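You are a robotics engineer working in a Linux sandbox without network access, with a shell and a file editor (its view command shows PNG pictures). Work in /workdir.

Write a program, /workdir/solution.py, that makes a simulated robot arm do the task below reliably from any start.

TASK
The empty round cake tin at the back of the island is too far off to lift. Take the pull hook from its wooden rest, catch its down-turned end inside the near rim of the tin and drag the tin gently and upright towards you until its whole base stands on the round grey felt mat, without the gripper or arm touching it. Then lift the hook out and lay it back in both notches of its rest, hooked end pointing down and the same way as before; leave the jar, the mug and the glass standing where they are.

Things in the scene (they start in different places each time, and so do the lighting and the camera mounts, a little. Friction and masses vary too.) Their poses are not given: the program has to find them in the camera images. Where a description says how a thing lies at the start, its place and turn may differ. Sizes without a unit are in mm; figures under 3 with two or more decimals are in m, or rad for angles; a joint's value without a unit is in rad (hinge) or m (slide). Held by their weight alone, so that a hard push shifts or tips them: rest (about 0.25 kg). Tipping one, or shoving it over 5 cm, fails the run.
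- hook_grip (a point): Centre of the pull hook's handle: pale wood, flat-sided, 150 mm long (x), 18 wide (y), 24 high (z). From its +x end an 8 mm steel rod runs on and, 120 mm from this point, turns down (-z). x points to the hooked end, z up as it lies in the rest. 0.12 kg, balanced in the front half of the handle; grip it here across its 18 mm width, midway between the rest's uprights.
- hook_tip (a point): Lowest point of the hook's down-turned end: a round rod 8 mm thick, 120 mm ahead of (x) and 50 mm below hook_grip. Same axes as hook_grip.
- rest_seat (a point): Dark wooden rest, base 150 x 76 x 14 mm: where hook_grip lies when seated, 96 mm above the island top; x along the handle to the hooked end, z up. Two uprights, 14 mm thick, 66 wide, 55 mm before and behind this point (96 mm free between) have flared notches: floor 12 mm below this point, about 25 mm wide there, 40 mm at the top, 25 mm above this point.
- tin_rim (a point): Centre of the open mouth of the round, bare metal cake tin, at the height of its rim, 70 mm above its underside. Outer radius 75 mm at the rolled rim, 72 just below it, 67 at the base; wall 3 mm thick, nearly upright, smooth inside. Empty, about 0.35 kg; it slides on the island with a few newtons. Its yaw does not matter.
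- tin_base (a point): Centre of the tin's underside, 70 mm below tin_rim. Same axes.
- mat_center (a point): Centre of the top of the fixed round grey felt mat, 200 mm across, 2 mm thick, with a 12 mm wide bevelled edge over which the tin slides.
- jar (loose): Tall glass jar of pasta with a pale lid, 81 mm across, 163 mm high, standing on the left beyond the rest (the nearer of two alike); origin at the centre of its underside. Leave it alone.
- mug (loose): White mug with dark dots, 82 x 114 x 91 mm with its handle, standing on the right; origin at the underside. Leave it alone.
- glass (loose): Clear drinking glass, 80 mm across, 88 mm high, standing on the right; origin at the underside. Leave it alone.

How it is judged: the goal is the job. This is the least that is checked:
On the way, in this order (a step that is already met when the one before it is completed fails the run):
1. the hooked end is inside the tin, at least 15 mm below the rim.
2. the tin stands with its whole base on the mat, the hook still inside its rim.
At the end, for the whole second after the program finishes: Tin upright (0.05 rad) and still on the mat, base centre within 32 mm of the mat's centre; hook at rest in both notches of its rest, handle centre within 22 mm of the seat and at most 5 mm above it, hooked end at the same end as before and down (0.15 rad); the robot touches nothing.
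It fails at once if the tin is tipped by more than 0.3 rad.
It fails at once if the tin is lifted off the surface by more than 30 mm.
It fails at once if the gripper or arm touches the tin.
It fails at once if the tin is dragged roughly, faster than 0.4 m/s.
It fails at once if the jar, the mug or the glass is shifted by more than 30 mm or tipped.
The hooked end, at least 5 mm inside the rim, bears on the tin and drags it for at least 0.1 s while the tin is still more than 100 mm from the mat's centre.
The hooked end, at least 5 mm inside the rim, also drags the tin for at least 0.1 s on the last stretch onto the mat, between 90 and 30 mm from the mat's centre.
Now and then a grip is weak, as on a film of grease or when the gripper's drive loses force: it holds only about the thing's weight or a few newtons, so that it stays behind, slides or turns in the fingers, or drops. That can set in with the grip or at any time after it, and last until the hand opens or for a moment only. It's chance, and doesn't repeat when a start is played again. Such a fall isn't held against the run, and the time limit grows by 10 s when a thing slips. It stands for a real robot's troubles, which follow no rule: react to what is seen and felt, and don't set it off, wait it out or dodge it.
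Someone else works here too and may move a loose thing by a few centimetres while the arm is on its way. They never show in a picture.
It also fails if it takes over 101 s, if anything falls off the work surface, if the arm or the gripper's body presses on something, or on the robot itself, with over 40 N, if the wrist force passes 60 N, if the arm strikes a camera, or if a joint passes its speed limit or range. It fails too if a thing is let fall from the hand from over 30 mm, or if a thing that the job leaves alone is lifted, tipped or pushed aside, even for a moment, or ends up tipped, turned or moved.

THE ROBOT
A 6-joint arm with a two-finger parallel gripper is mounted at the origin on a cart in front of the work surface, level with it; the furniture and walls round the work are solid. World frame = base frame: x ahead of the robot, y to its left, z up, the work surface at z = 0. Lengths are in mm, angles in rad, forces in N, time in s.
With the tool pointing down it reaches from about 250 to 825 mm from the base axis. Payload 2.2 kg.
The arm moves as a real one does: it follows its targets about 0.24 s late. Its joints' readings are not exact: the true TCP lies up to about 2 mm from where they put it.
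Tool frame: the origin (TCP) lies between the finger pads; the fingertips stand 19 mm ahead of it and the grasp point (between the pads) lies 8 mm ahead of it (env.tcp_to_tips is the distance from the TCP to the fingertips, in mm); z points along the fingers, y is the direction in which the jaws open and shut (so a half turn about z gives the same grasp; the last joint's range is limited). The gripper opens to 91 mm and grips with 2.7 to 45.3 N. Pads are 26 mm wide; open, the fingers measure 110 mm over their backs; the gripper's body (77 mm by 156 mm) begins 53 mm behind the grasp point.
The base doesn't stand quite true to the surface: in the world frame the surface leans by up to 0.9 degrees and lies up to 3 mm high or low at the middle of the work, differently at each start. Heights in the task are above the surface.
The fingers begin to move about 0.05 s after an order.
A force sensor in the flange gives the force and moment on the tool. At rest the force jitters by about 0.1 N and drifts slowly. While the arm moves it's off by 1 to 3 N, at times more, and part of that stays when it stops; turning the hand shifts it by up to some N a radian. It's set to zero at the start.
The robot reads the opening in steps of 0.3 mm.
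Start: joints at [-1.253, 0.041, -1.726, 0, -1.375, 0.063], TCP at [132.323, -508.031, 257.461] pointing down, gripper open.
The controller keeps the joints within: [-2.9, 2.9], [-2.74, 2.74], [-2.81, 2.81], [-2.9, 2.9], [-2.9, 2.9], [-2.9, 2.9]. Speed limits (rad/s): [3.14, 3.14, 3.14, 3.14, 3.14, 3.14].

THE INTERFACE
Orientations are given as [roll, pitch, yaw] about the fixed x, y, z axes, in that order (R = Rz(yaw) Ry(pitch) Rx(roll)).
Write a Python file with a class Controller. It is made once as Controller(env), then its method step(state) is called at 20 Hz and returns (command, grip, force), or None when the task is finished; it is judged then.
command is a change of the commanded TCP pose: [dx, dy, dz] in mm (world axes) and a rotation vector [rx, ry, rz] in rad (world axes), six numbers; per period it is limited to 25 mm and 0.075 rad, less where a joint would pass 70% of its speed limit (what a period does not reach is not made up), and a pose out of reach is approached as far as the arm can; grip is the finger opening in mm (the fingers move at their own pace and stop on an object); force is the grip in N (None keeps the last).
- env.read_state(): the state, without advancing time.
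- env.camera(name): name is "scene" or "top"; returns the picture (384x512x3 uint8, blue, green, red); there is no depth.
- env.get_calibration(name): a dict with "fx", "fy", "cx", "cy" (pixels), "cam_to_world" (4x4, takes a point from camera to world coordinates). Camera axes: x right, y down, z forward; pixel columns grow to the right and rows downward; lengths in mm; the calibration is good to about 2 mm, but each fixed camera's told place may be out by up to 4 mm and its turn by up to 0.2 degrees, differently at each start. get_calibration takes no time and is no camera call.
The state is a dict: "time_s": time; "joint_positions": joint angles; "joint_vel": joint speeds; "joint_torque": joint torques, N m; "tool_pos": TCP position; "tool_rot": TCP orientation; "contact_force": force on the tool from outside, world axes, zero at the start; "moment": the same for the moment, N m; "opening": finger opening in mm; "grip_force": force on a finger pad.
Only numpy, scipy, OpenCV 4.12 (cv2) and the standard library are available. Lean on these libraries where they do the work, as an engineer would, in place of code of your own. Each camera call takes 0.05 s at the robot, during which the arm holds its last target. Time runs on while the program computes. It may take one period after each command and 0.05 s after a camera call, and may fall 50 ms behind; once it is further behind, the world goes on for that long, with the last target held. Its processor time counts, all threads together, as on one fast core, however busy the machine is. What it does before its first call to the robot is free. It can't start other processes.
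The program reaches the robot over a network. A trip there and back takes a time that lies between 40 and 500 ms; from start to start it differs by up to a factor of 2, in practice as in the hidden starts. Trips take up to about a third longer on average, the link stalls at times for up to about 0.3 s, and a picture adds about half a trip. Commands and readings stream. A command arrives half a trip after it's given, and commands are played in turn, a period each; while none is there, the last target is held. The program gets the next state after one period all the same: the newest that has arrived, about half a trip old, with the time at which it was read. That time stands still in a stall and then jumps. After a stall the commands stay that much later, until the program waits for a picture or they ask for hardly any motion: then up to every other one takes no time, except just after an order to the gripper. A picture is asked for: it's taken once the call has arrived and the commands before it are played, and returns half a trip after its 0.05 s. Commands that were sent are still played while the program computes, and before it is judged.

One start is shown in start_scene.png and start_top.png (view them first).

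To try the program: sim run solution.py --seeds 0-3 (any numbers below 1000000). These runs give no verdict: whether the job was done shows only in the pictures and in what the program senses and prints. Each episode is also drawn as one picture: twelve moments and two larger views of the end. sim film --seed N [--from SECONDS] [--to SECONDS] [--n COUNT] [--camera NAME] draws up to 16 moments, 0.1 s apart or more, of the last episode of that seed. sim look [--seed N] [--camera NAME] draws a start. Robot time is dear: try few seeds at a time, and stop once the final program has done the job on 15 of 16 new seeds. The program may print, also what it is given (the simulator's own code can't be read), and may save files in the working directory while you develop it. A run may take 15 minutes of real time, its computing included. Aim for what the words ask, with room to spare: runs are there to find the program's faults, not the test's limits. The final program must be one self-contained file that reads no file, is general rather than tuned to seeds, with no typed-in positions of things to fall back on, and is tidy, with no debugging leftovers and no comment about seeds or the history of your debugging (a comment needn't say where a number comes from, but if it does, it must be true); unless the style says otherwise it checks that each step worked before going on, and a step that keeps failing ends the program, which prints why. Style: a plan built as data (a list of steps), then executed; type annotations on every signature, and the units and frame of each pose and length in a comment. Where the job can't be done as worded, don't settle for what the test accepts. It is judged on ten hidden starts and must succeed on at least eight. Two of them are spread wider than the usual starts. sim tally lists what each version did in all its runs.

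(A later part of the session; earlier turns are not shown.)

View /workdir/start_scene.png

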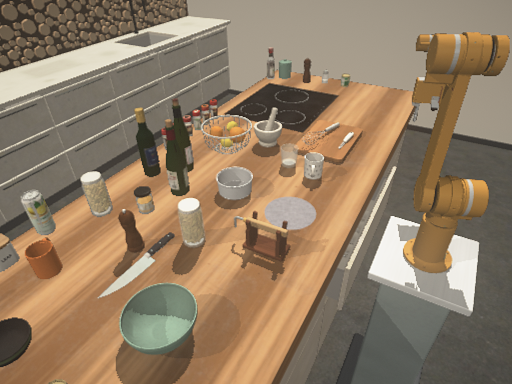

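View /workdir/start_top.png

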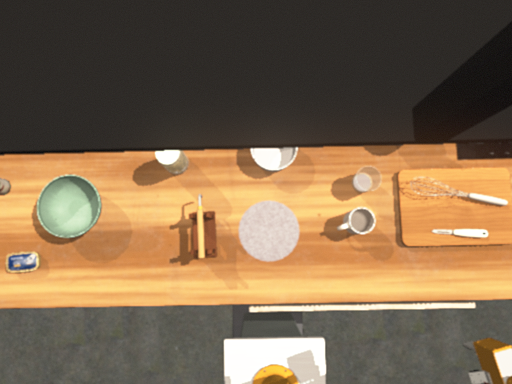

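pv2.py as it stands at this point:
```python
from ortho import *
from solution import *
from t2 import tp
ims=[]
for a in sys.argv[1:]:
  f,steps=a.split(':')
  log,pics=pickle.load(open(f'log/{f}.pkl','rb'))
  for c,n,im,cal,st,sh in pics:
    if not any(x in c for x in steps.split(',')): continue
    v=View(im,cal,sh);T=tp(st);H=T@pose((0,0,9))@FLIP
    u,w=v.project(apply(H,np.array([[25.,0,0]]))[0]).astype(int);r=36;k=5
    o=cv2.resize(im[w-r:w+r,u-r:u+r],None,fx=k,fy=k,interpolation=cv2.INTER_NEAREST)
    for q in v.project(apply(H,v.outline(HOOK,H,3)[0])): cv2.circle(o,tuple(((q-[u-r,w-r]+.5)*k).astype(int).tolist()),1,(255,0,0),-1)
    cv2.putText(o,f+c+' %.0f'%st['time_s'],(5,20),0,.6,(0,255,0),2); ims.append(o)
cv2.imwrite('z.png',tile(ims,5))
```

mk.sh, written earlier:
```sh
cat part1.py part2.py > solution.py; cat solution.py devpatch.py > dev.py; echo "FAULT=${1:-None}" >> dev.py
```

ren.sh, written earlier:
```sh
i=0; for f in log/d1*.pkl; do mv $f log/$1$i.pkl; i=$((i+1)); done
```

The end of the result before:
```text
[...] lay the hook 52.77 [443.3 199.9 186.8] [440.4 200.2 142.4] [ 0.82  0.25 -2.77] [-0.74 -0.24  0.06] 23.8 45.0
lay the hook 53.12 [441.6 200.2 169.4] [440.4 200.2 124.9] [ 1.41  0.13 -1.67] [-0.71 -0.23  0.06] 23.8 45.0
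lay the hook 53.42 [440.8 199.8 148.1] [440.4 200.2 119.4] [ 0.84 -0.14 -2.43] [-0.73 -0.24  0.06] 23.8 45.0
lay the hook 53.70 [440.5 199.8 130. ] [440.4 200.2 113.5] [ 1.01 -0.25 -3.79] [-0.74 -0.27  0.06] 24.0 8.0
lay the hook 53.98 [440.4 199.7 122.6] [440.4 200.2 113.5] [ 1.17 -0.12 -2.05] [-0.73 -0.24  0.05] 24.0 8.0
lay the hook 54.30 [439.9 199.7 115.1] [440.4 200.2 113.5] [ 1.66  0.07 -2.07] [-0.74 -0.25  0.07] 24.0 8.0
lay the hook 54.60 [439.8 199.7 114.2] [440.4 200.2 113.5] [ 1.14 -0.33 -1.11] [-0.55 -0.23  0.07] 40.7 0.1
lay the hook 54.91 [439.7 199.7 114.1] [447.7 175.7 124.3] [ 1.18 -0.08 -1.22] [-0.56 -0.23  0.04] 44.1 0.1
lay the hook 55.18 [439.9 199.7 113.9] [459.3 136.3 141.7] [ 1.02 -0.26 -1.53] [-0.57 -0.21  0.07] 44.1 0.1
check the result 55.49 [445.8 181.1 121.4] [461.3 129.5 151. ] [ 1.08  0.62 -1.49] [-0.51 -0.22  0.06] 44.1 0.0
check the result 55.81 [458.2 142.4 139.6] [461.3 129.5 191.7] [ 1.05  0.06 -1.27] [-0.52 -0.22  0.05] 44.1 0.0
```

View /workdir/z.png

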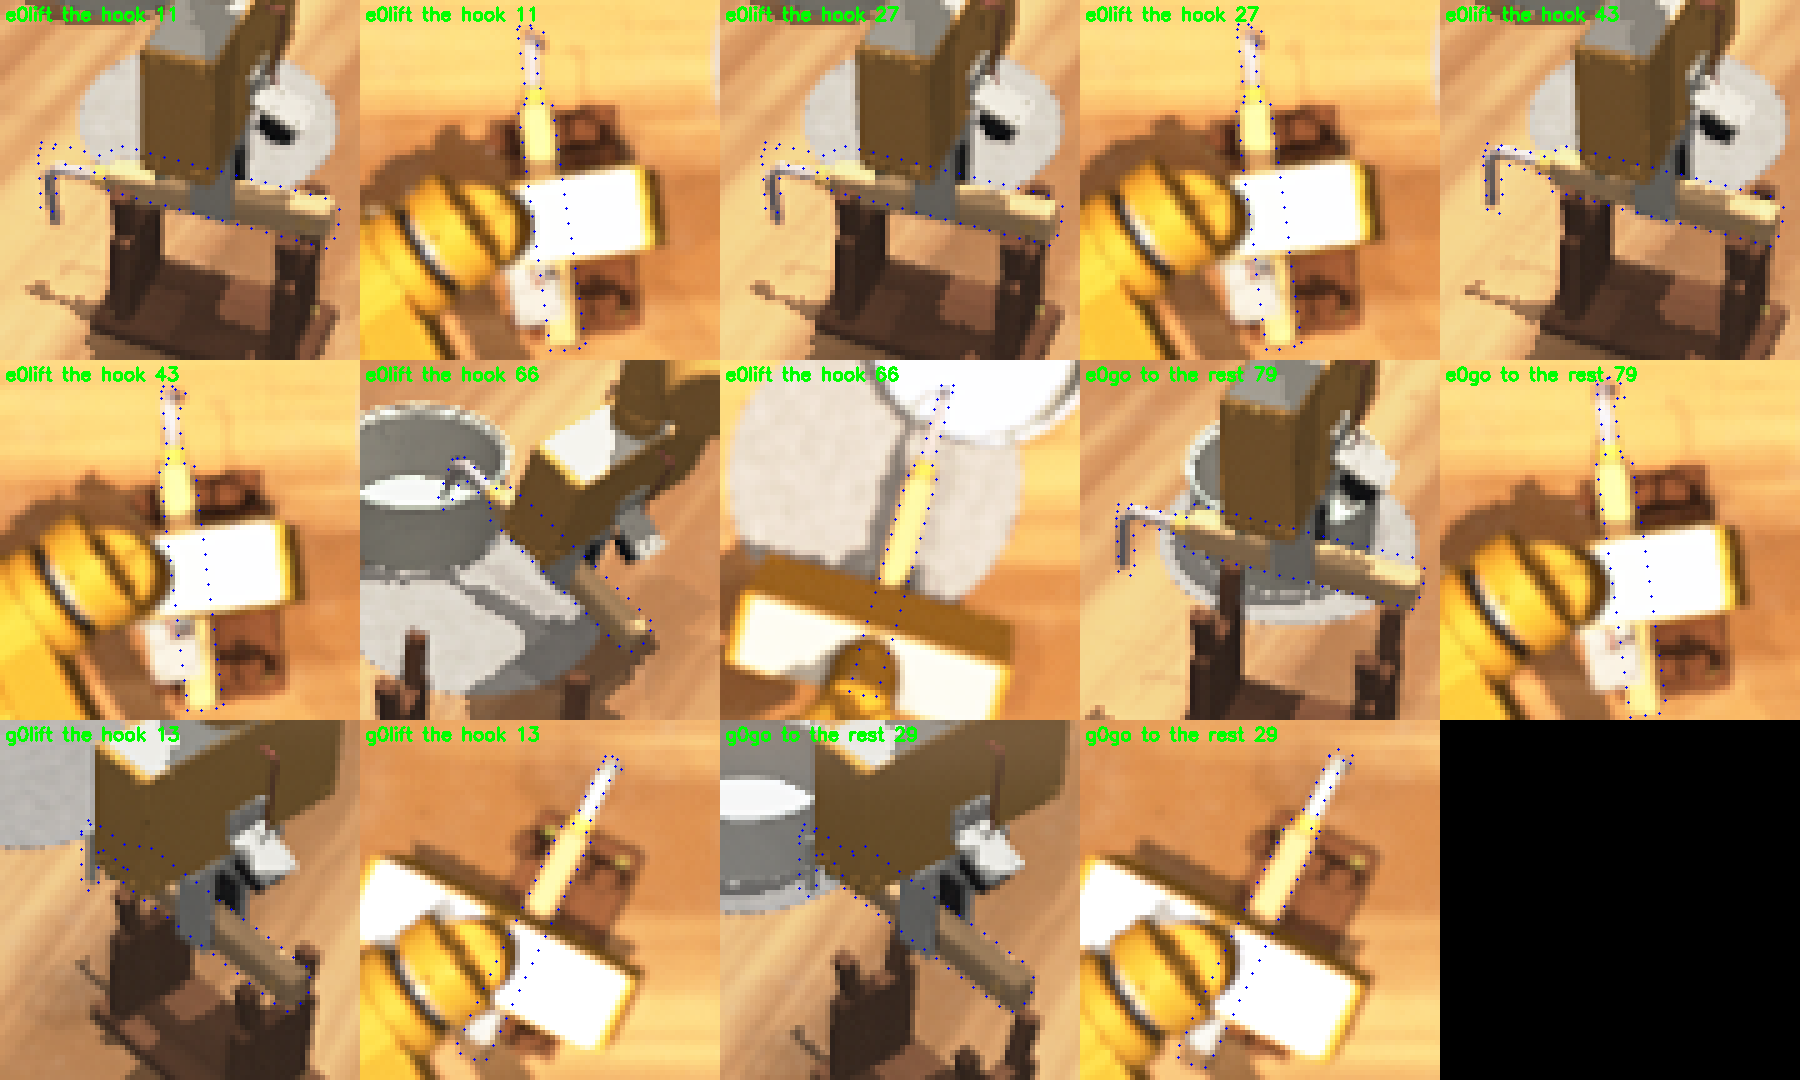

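```bash
cd /workdir; sh mk.sh; cat >> dev.py <<'E'
_C2=Controller
class Controller(_C2):
    def plan(s):
        p=super().plan()
        if s.scene is not None: return []
        def lift():
            yield from s.robot.shift((0,0,22),NEAR_SPEED); yield from s.robot.settle()
            s.has_slipped(s.look('scene','top')); yield from s.robot.wait(1.5); s.has_slipped(s.look('scene','top'))
            print('rest z',s.scene.rest[2],s.scene.rest_as_seen[2],'mat z',s.scene.mat[2])
        return p[:3]+[Step('lift',lift)]
E
sim run dev.py --seeds 5,8; sim run dev.py --seeds 5;  sh ren.sh h; python3 pv2.py h0:grip h1:grip a0:lift
```

View /workdir/z.png

```text
seed 5: ran (16.17 s, 1.77 s of it while the program computed)
  peaks (forces smoothed over 0.04 s; joint_speed as a share of its limit): {'wrist_N': 1.63, 'joint_speed': 0.26}
  printed:
    0.0 survey
           mat 0.9 [552.  69.   0.   0.]
           tin 1.0 [712. -70.   0.   0.]
           rest 0.76 [449.   259.     0.     0.15]
           hook 38.77 [446.84 257.31 100.67   0.     0.     0.14]
    1.7 go to the hook
           plate [-1.2  0.3] 0.58
           plate [0.   0.15] 0.33
           hook 42.58 [443.38 256.07 102.61   0.     0.     0.14]
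           track rest 55 [445.23 254.49   5.08   0.17] [ 0.16  0.09  0.   -0.01] 0.47
    6.0 grip the handle
           held [ 0.15  0.   -1.52  0.   -0.01  0.  ] 30.4
           held [-0.6   0.   -3.54 -0.   -0.01 -0.  ] 30.2
    rest z 5.843002605538921 5.075213428906583 mat z 2.6829975738156975
    Done: the tin is on the mat and the hook is in its rest.
    final tin-mat [-160.62  138.84    0.  ] hook None
seed 8: ran (17.2 s, 1.78 s of it while the program computed)
  peaks (forces smoothed over 0.04 s; joint_speed as a share of its limit): {'wrist_N': 1.43, 'joint_speed': 0.27}
  printed:
    0.0 survey
           mat 0.89 [607. 118.   0.   0.]
           tin 0.98 [795. -49.   0.   0.]
           rest 0.65 [433.   178.     0.    -0.15]
           hook 32.45 [428.67 181.35 100.06   0.     0.    -0.22]
    1.7 go to the hook
           plate [-0.9 -0.3] 0.69
           plate [0.  0.3] 0.44
           hook 33.62 [425.97 181.2  100.03   0.     0.    -0.23]
           track rest 55 [426.83 178.58   2.7   -0.19] [-0.73  1.91  0.   -0.02] 0.44
    6.0 grip the handle
           held [ 0.41 -0.    0.54  0.    0.02 -0.  ] 21.7
           held [-0.8  -0.    0.54 -0.    0.03  0.  ] 21.2
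    rest z 3.366129703818345 2.6992114127468407 mat z 1.8776671508170262
    Done: the tin is on the mat and the hook is in its rest.
    final tin-mat [-185.08  162.92    0.  ] hook None
seed 5 drawn, picture: /workdir/pics/film_40_5.png
seed 8 drawn, picture: /workdir/pics/film_40_8.png
2 run
seed 5: ran (16.22 s, 1.76 s of it while the program computed)
  peaks (forces smoothed over 0.04 s; joint_speed as a share of its limit): {'wrist_N': 1.64, 'joint_speed': 0.26}
  printed:
    0.0 survey
           mat 0.9 [552.  69.   0.   0.]
           tin 1.0 [712. -70.   0.   0.]
           rest 0.76 [449.   259.     0.     0.15]
           hook 38.77 [446.84 257.31 100.67   0.     0.     0.14]
    1.7 go to the hook
           plate [-1.2  0.3] 0.58
           plate [0.   0.15] 0.33
           hook 42.58 [443.38 256.07 102.61   0.     0.     0.14]
           track rest 55 [445.23 254.49   5.08   0.17] [ 0.16  0.09  0.   -0.01] 0.47
    6.0 grip the handle
           held [ 0.08  0.   -1.64 -0.   -0.01 -0.  ] 30.3
           held [-0.58  0.   -3.21 -0.   -0.01 -0.  ] 30.2
    rest z 5.843002605538921 5.075213428906583 mat z 2.6829975738156975
    Done: the tin is on the mat and the hook is in its rest.
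    final tin-mat [-160.62  138.84    0.  ] hook None
seed 5 drawn, picture: /workdir/pics/film_41_5.png
1 run
```

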